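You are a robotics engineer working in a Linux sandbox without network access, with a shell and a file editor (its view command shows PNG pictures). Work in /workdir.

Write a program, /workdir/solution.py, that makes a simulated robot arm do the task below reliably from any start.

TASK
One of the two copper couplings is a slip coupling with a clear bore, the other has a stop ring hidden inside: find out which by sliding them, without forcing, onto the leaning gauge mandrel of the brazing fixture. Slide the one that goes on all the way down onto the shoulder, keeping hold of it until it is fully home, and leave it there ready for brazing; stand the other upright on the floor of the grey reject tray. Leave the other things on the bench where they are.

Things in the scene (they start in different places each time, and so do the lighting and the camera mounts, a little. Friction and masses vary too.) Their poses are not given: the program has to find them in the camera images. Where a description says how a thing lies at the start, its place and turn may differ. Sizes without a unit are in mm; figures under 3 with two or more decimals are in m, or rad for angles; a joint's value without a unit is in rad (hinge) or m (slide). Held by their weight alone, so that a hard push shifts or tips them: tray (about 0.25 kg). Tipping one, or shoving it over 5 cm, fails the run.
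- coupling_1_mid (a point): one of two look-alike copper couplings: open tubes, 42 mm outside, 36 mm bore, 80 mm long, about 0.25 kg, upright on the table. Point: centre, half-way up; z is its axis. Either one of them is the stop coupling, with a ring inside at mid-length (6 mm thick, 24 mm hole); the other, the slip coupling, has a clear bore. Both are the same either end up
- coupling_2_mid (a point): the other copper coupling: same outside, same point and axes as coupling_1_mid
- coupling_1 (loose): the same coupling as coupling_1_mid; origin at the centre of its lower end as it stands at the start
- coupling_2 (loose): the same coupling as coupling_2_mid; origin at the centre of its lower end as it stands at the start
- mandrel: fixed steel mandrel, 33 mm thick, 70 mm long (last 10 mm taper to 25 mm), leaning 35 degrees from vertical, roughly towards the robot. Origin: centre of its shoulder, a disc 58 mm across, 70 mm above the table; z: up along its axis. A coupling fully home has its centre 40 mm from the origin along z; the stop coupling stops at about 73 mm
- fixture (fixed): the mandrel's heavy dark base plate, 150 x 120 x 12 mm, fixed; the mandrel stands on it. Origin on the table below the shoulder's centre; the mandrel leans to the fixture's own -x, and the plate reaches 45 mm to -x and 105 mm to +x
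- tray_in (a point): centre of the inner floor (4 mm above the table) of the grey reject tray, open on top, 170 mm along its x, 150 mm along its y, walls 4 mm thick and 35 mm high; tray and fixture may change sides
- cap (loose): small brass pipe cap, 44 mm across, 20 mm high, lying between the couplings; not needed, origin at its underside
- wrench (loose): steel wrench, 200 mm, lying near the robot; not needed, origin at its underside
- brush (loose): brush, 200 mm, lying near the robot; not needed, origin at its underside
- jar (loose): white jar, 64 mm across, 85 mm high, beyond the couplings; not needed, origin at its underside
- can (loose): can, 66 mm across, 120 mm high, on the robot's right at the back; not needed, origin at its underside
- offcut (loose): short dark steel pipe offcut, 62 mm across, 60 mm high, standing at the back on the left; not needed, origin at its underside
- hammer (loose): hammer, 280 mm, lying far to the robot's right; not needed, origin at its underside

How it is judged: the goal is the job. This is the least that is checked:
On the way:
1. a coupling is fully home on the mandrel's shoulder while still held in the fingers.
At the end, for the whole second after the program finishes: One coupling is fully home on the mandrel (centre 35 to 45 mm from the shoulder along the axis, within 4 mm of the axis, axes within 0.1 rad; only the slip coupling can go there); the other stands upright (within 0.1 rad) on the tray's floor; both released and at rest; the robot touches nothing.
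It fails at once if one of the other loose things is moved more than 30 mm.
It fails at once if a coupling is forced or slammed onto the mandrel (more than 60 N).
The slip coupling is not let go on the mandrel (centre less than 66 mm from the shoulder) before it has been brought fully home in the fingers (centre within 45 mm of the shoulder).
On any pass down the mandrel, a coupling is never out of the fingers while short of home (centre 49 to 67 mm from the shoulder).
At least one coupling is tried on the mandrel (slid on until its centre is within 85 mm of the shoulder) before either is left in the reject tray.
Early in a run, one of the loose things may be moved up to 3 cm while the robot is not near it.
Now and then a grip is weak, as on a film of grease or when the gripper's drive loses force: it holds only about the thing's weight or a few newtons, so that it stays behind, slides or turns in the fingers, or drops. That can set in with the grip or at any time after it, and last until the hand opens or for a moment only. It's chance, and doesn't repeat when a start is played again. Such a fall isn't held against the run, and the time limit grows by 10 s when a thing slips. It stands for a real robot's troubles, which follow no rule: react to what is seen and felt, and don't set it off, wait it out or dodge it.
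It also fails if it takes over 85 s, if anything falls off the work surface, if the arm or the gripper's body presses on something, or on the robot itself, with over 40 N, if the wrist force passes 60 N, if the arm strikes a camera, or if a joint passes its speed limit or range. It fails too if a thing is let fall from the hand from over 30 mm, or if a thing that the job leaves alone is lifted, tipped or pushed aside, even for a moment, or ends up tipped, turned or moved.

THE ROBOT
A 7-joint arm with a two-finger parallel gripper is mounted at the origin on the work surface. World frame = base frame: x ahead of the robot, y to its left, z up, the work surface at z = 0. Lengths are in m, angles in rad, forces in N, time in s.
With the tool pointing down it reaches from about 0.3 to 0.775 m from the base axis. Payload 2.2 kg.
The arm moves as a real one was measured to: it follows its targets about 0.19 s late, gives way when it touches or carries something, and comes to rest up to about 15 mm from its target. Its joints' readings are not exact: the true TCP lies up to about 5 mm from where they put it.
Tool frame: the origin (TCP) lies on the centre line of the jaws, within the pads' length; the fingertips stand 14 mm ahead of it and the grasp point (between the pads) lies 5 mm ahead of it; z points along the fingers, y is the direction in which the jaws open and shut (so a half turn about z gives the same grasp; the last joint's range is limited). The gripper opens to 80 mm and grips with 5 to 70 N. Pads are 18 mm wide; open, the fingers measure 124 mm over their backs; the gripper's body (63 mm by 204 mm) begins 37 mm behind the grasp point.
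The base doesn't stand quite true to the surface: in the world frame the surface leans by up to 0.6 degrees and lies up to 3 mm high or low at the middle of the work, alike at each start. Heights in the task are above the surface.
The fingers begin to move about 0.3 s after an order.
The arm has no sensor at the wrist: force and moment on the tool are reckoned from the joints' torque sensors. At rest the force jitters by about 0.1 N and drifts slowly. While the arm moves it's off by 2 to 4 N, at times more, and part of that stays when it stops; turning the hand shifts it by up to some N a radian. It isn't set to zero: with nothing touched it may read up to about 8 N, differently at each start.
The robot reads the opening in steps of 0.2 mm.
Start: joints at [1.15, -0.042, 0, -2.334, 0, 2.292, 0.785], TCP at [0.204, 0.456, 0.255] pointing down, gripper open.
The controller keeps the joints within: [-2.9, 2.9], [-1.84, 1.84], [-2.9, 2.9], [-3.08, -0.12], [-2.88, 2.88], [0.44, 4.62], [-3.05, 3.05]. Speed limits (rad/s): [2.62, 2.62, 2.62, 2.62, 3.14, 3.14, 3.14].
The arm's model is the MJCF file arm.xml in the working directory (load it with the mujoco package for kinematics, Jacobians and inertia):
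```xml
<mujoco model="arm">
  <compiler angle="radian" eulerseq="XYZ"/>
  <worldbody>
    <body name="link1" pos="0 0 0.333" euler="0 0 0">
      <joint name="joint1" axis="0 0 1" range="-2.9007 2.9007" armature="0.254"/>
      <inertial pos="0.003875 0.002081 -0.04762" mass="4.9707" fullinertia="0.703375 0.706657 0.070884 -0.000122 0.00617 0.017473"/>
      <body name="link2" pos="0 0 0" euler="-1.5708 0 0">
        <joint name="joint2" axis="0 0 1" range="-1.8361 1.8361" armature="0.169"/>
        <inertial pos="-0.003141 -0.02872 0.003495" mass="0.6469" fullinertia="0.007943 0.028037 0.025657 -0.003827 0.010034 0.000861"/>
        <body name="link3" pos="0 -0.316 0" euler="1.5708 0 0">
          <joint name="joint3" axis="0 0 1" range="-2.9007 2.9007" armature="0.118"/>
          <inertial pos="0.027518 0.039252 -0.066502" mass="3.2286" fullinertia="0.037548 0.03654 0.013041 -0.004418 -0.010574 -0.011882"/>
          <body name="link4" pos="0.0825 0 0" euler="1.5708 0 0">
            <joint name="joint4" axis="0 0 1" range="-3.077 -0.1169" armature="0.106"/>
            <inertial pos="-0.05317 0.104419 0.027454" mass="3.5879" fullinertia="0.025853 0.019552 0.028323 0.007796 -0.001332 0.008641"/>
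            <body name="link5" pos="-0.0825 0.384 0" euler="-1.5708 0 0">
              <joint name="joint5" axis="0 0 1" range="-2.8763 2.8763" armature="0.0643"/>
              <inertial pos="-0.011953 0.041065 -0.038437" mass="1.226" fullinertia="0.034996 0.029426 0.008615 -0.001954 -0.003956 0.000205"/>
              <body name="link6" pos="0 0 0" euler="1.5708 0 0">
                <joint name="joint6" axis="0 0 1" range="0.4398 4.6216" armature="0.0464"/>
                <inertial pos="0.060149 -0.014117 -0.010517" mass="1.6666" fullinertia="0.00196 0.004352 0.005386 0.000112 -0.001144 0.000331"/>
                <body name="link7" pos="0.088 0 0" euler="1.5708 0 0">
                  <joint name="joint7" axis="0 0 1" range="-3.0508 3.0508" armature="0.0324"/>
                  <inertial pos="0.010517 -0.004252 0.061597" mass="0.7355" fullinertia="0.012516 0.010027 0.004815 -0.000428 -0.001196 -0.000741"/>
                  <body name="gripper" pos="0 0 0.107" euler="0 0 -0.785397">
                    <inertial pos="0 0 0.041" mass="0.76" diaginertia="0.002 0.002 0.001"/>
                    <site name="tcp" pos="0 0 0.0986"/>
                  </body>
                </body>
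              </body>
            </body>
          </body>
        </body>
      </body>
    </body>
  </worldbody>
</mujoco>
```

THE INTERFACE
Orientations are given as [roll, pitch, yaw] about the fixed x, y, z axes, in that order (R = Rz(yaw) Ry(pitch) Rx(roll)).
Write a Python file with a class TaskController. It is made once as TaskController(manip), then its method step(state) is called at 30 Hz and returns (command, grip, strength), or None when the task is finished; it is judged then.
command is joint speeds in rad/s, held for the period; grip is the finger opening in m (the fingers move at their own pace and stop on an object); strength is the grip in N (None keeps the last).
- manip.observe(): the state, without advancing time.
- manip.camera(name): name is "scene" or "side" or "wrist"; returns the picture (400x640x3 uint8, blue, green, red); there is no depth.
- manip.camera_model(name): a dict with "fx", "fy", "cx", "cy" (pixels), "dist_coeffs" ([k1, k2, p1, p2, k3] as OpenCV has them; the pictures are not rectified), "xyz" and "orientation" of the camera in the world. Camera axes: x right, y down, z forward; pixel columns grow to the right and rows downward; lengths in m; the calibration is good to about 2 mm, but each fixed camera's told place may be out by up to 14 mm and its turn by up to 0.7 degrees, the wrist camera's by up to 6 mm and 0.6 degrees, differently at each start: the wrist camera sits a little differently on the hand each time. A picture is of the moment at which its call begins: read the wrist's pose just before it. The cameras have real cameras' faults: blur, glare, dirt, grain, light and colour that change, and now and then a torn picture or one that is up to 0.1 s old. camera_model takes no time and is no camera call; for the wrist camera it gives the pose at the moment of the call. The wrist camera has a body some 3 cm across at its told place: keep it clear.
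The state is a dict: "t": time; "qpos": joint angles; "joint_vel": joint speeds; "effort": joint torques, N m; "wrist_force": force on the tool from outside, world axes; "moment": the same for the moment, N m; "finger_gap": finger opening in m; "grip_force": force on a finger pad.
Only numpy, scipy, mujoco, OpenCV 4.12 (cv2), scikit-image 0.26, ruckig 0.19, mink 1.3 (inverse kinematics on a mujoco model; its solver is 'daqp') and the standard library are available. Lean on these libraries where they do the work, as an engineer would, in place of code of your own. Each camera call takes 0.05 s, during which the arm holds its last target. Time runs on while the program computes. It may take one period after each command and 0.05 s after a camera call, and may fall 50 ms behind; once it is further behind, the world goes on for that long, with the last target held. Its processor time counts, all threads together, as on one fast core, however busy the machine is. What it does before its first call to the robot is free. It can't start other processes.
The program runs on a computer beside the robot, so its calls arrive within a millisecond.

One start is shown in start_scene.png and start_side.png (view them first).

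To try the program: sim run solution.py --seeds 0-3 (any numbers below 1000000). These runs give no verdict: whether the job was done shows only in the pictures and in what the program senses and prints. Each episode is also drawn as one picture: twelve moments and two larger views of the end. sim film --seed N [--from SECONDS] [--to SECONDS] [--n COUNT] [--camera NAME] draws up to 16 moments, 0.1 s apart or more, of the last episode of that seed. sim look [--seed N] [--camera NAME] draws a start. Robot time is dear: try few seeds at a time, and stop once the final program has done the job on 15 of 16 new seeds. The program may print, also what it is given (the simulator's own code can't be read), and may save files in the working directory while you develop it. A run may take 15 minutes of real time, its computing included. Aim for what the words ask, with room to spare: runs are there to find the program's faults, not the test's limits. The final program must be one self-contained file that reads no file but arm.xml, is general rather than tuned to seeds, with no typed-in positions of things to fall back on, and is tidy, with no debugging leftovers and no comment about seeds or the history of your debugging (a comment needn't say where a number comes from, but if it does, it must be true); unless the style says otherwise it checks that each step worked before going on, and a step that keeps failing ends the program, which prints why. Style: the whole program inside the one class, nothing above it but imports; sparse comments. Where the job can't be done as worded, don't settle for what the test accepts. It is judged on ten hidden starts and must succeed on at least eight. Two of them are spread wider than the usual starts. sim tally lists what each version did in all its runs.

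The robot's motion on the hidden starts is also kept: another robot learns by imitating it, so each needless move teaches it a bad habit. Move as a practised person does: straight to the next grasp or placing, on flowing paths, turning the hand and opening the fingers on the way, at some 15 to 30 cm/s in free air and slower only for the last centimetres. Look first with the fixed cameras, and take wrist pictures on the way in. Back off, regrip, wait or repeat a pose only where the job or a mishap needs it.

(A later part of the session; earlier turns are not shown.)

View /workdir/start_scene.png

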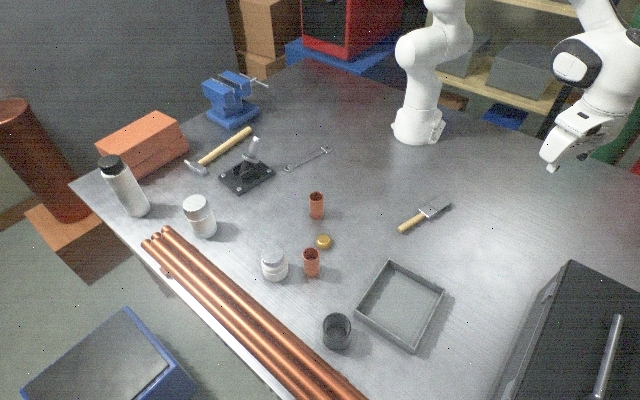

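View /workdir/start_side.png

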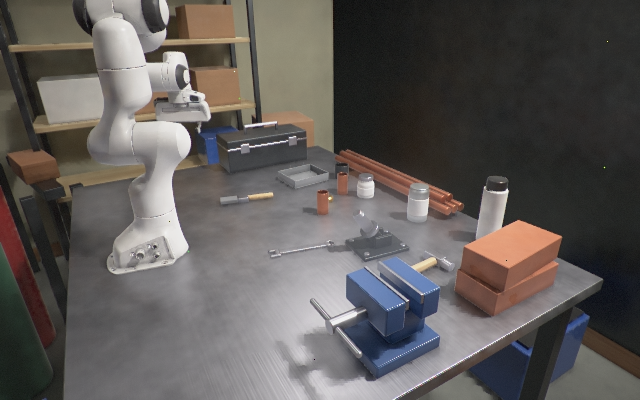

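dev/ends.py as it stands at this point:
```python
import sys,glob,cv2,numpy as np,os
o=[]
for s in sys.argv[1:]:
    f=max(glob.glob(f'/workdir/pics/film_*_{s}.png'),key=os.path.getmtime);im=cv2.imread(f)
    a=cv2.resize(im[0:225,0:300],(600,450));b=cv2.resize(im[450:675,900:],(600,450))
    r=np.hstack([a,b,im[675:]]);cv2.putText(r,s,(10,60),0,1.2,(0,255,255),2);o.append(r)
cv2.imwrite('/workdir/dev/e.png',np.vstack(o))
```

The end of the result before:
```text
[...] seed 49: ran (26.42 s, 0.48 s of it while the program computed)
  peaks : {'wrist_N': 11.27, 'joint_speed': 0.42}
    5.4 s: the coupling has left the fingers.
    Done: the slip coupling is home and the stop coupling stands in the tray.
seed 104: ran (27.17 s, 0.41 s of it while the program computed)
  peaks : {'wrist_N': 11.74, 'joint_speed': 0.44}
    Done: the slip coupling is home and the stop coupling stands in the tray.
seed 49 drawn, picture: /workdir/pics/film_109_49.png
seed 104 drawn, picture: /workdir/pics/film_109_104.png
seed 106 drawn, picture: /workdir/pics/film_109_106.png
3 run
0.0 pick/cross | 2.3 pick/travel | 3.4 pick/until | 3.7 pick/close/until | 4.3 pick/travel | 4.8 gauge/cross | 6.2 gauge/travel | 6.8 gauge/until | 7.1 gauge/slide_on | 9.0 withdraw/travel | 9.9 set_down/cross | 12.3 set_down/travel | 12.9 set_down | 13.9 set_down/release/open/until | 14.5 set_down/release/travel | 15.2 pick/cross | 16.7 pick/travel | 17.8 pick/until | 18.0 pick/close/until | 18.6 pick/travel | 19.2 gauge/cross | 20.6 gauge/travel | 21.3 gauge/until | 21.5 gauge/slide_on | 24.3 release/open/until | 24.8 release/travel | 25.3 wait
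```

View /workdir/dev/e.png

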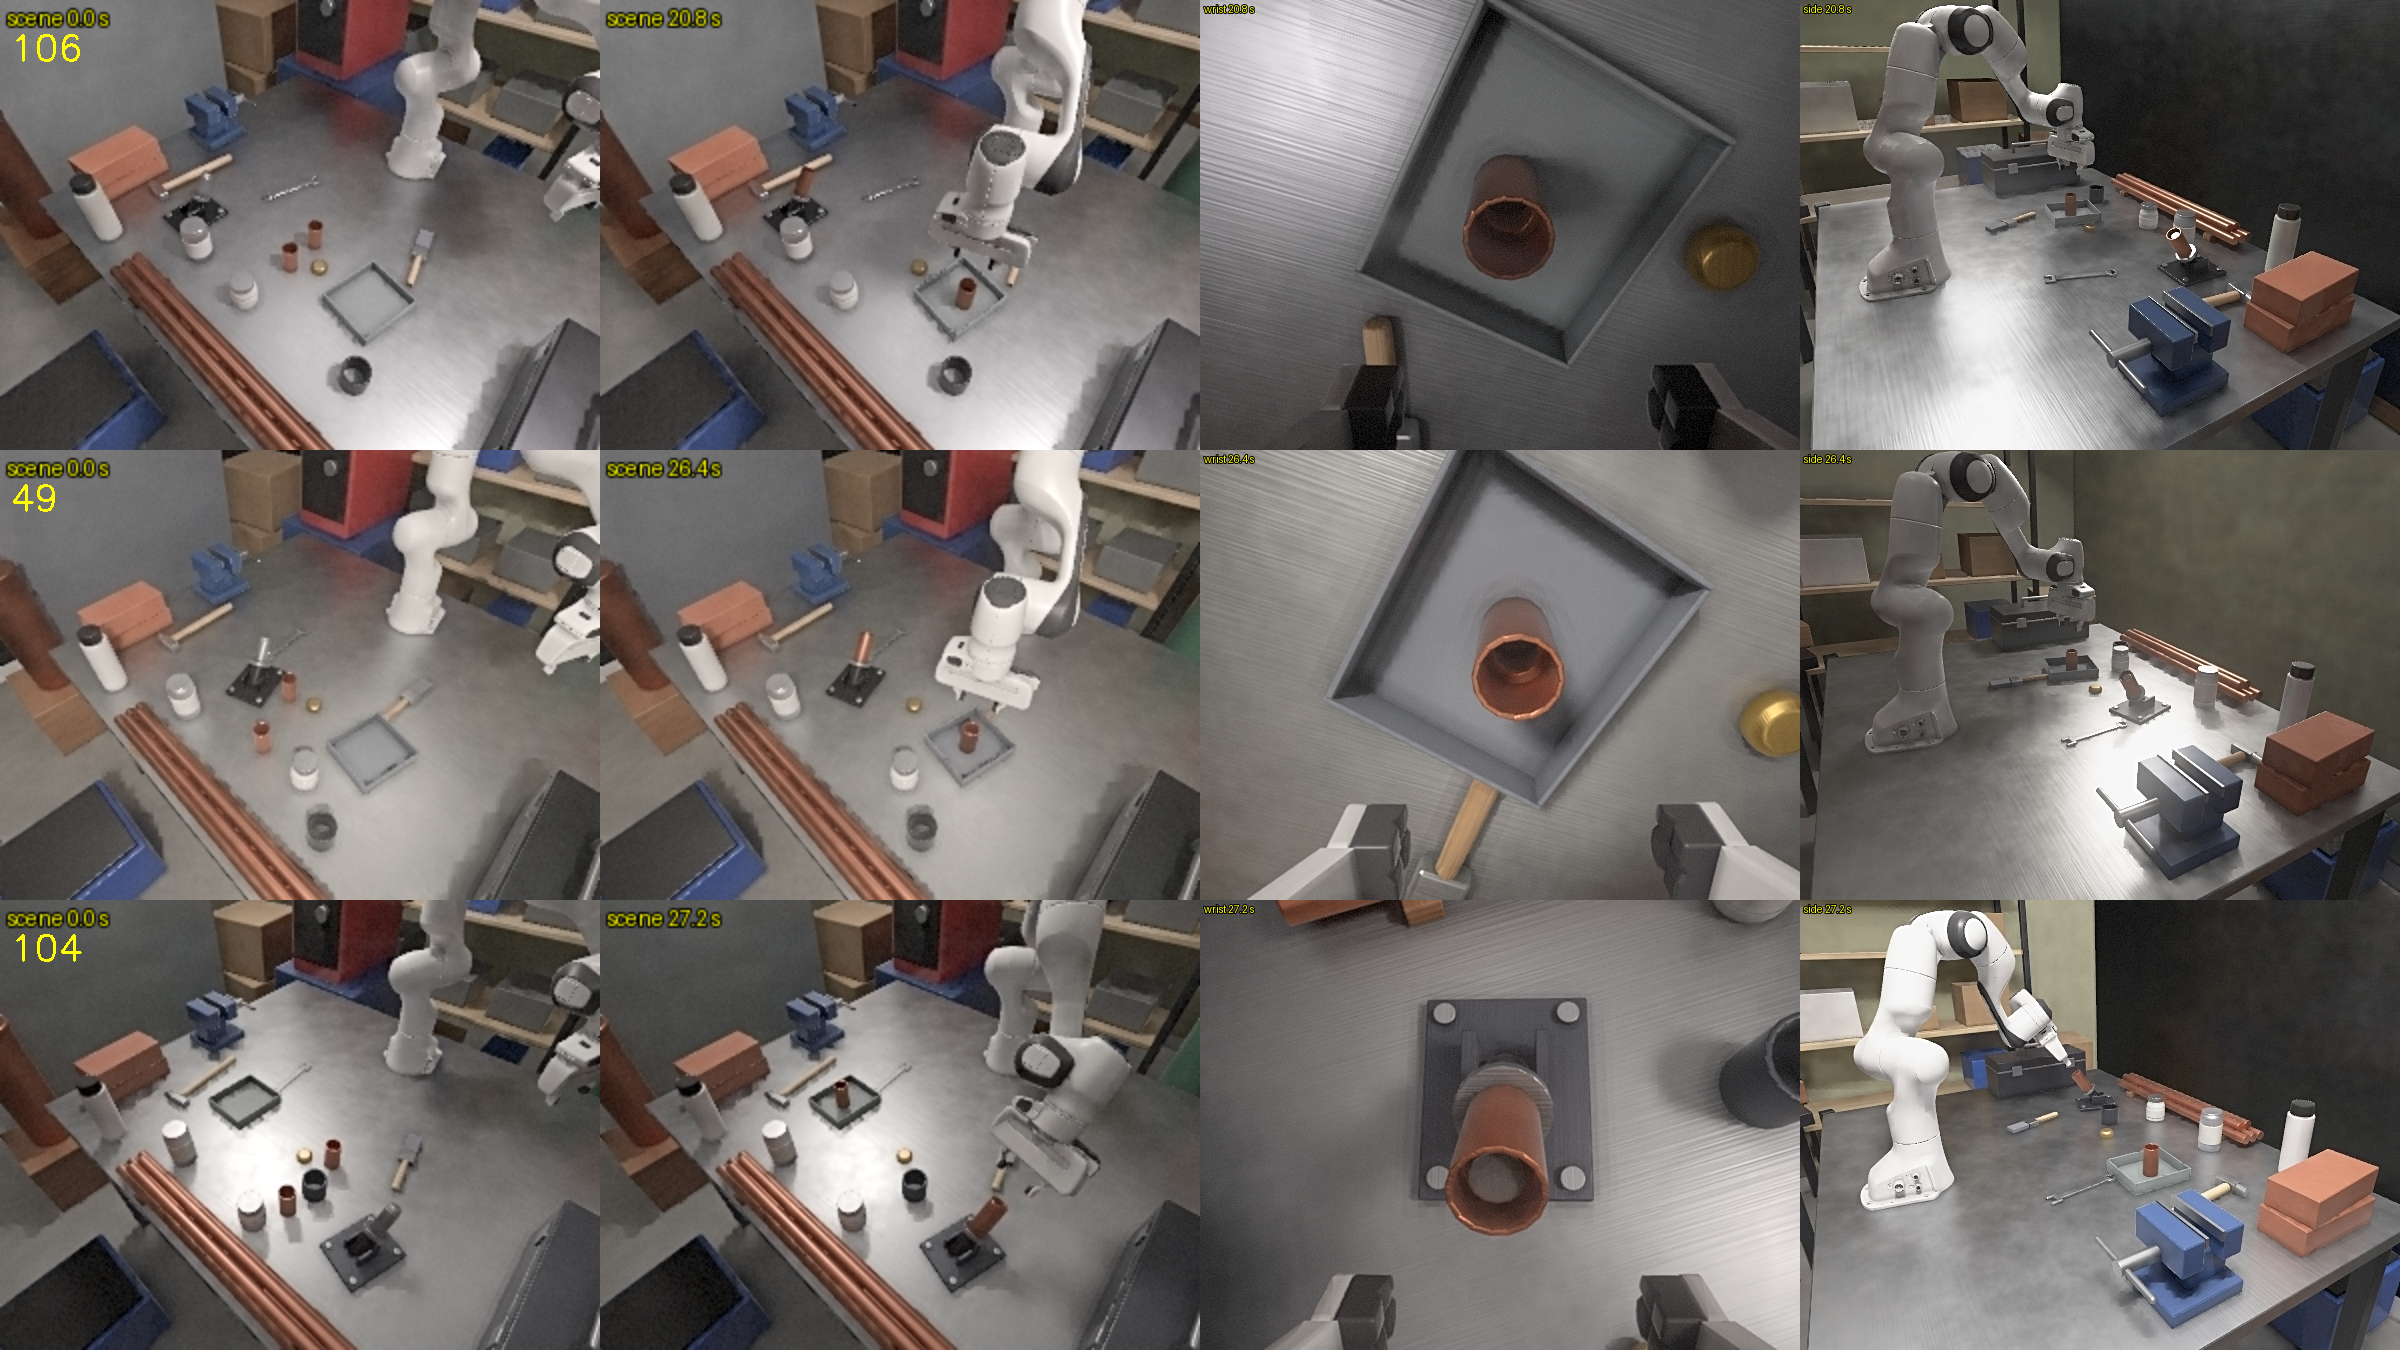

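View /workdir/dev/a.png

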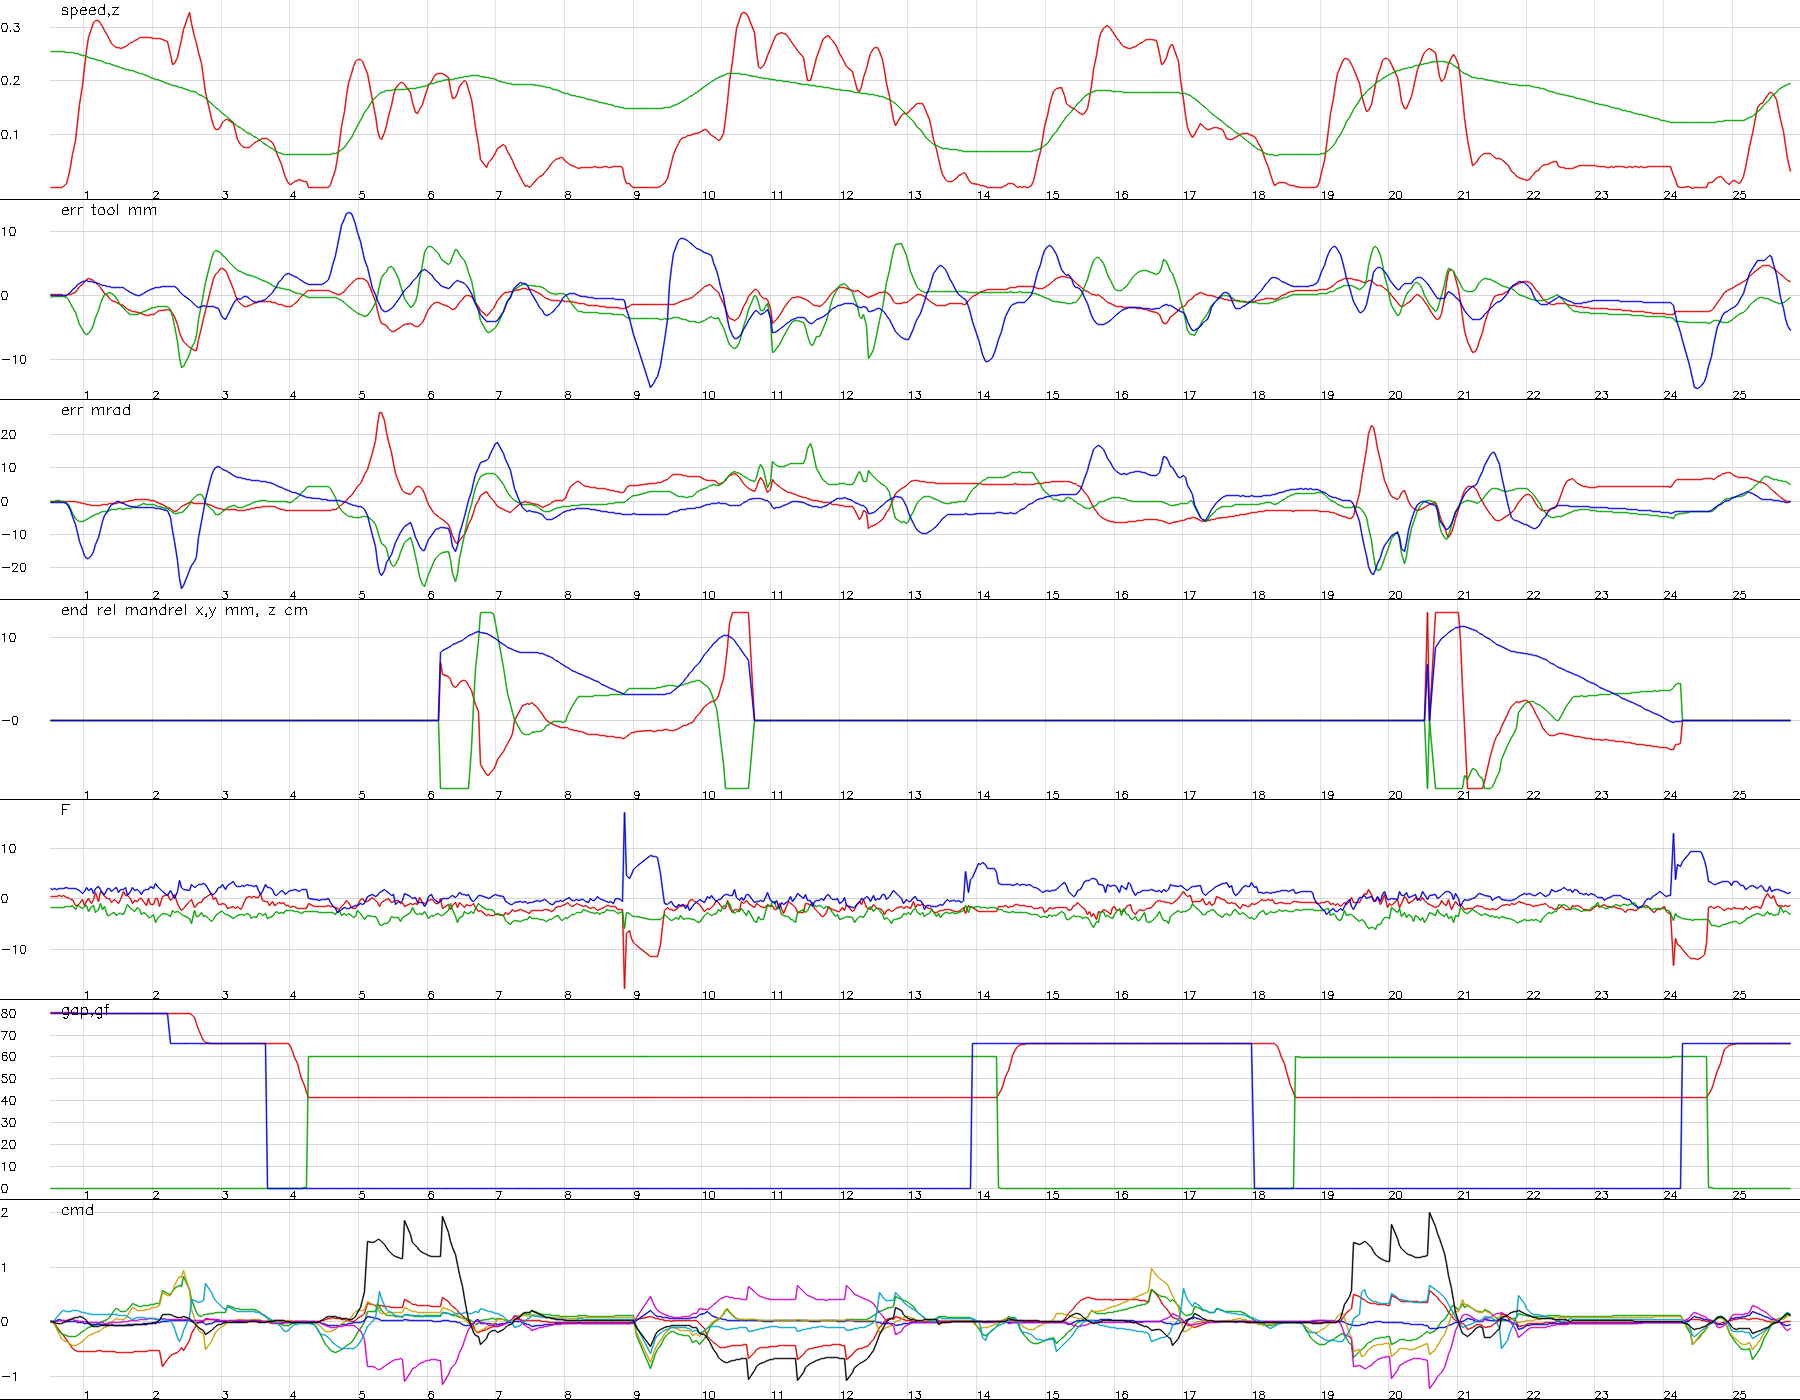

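```bash
cd /workdir && md5sum solution.py; sim run solution.py --seeds 108-111 | grep -v 'drawn\|printed:' | sed 's/(forces smoothed.*limit)//'; python dev/ends.py 108 109 110 111
```

View /workdir/dev/e.png

```text
c48ae321ab471b2615ee394406f2440b  solution.py
seed 108: ran (26.19 s, 0.41 s of it while the program computed)
  peaks : {'wrist_N': 12.31, 'joint_speed': 0.44}
    10.8 s: the coupling has slid -3 mm and turned 0.01 rad in the fingers.
    Done: the slip coupling is home and the stop coupling stands in the tray.
seed 109: ran (27.96 s, 0.39 s of it while the program computed)
  peaks : {'wrist_N': 12.66, 'joint_speed': 0.62}
    6.5 s: the coupling has slid 2 mm and turned 0.13 rad in the fingers.
    11.3 s: the coupling has slid -5 mm and turned 0.07 rad in the fingers.
    13.5 s: the coupling has slid 8 mm and turned 0.07 rad in the fingers.
    Done: the slip coupling is home and the stop coupling stands in the tray.
seed 110: ran (25.92 s, 0.41 s of it while the program computed)
  peaks : {'wrist_N': 15.47, 'joint_speed': 0.46}
    Done: the slip coupling is home and the stop coupling stands in the tray.
seed 111: ran (20.93 s, 0.4 s of it while the program computed)
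  peaks : {'wrist_N': 13.73, 'joint_speed': 0.45}
    Done: the slip coupling is home and the stop coupling stands in the tray.
4 run
```

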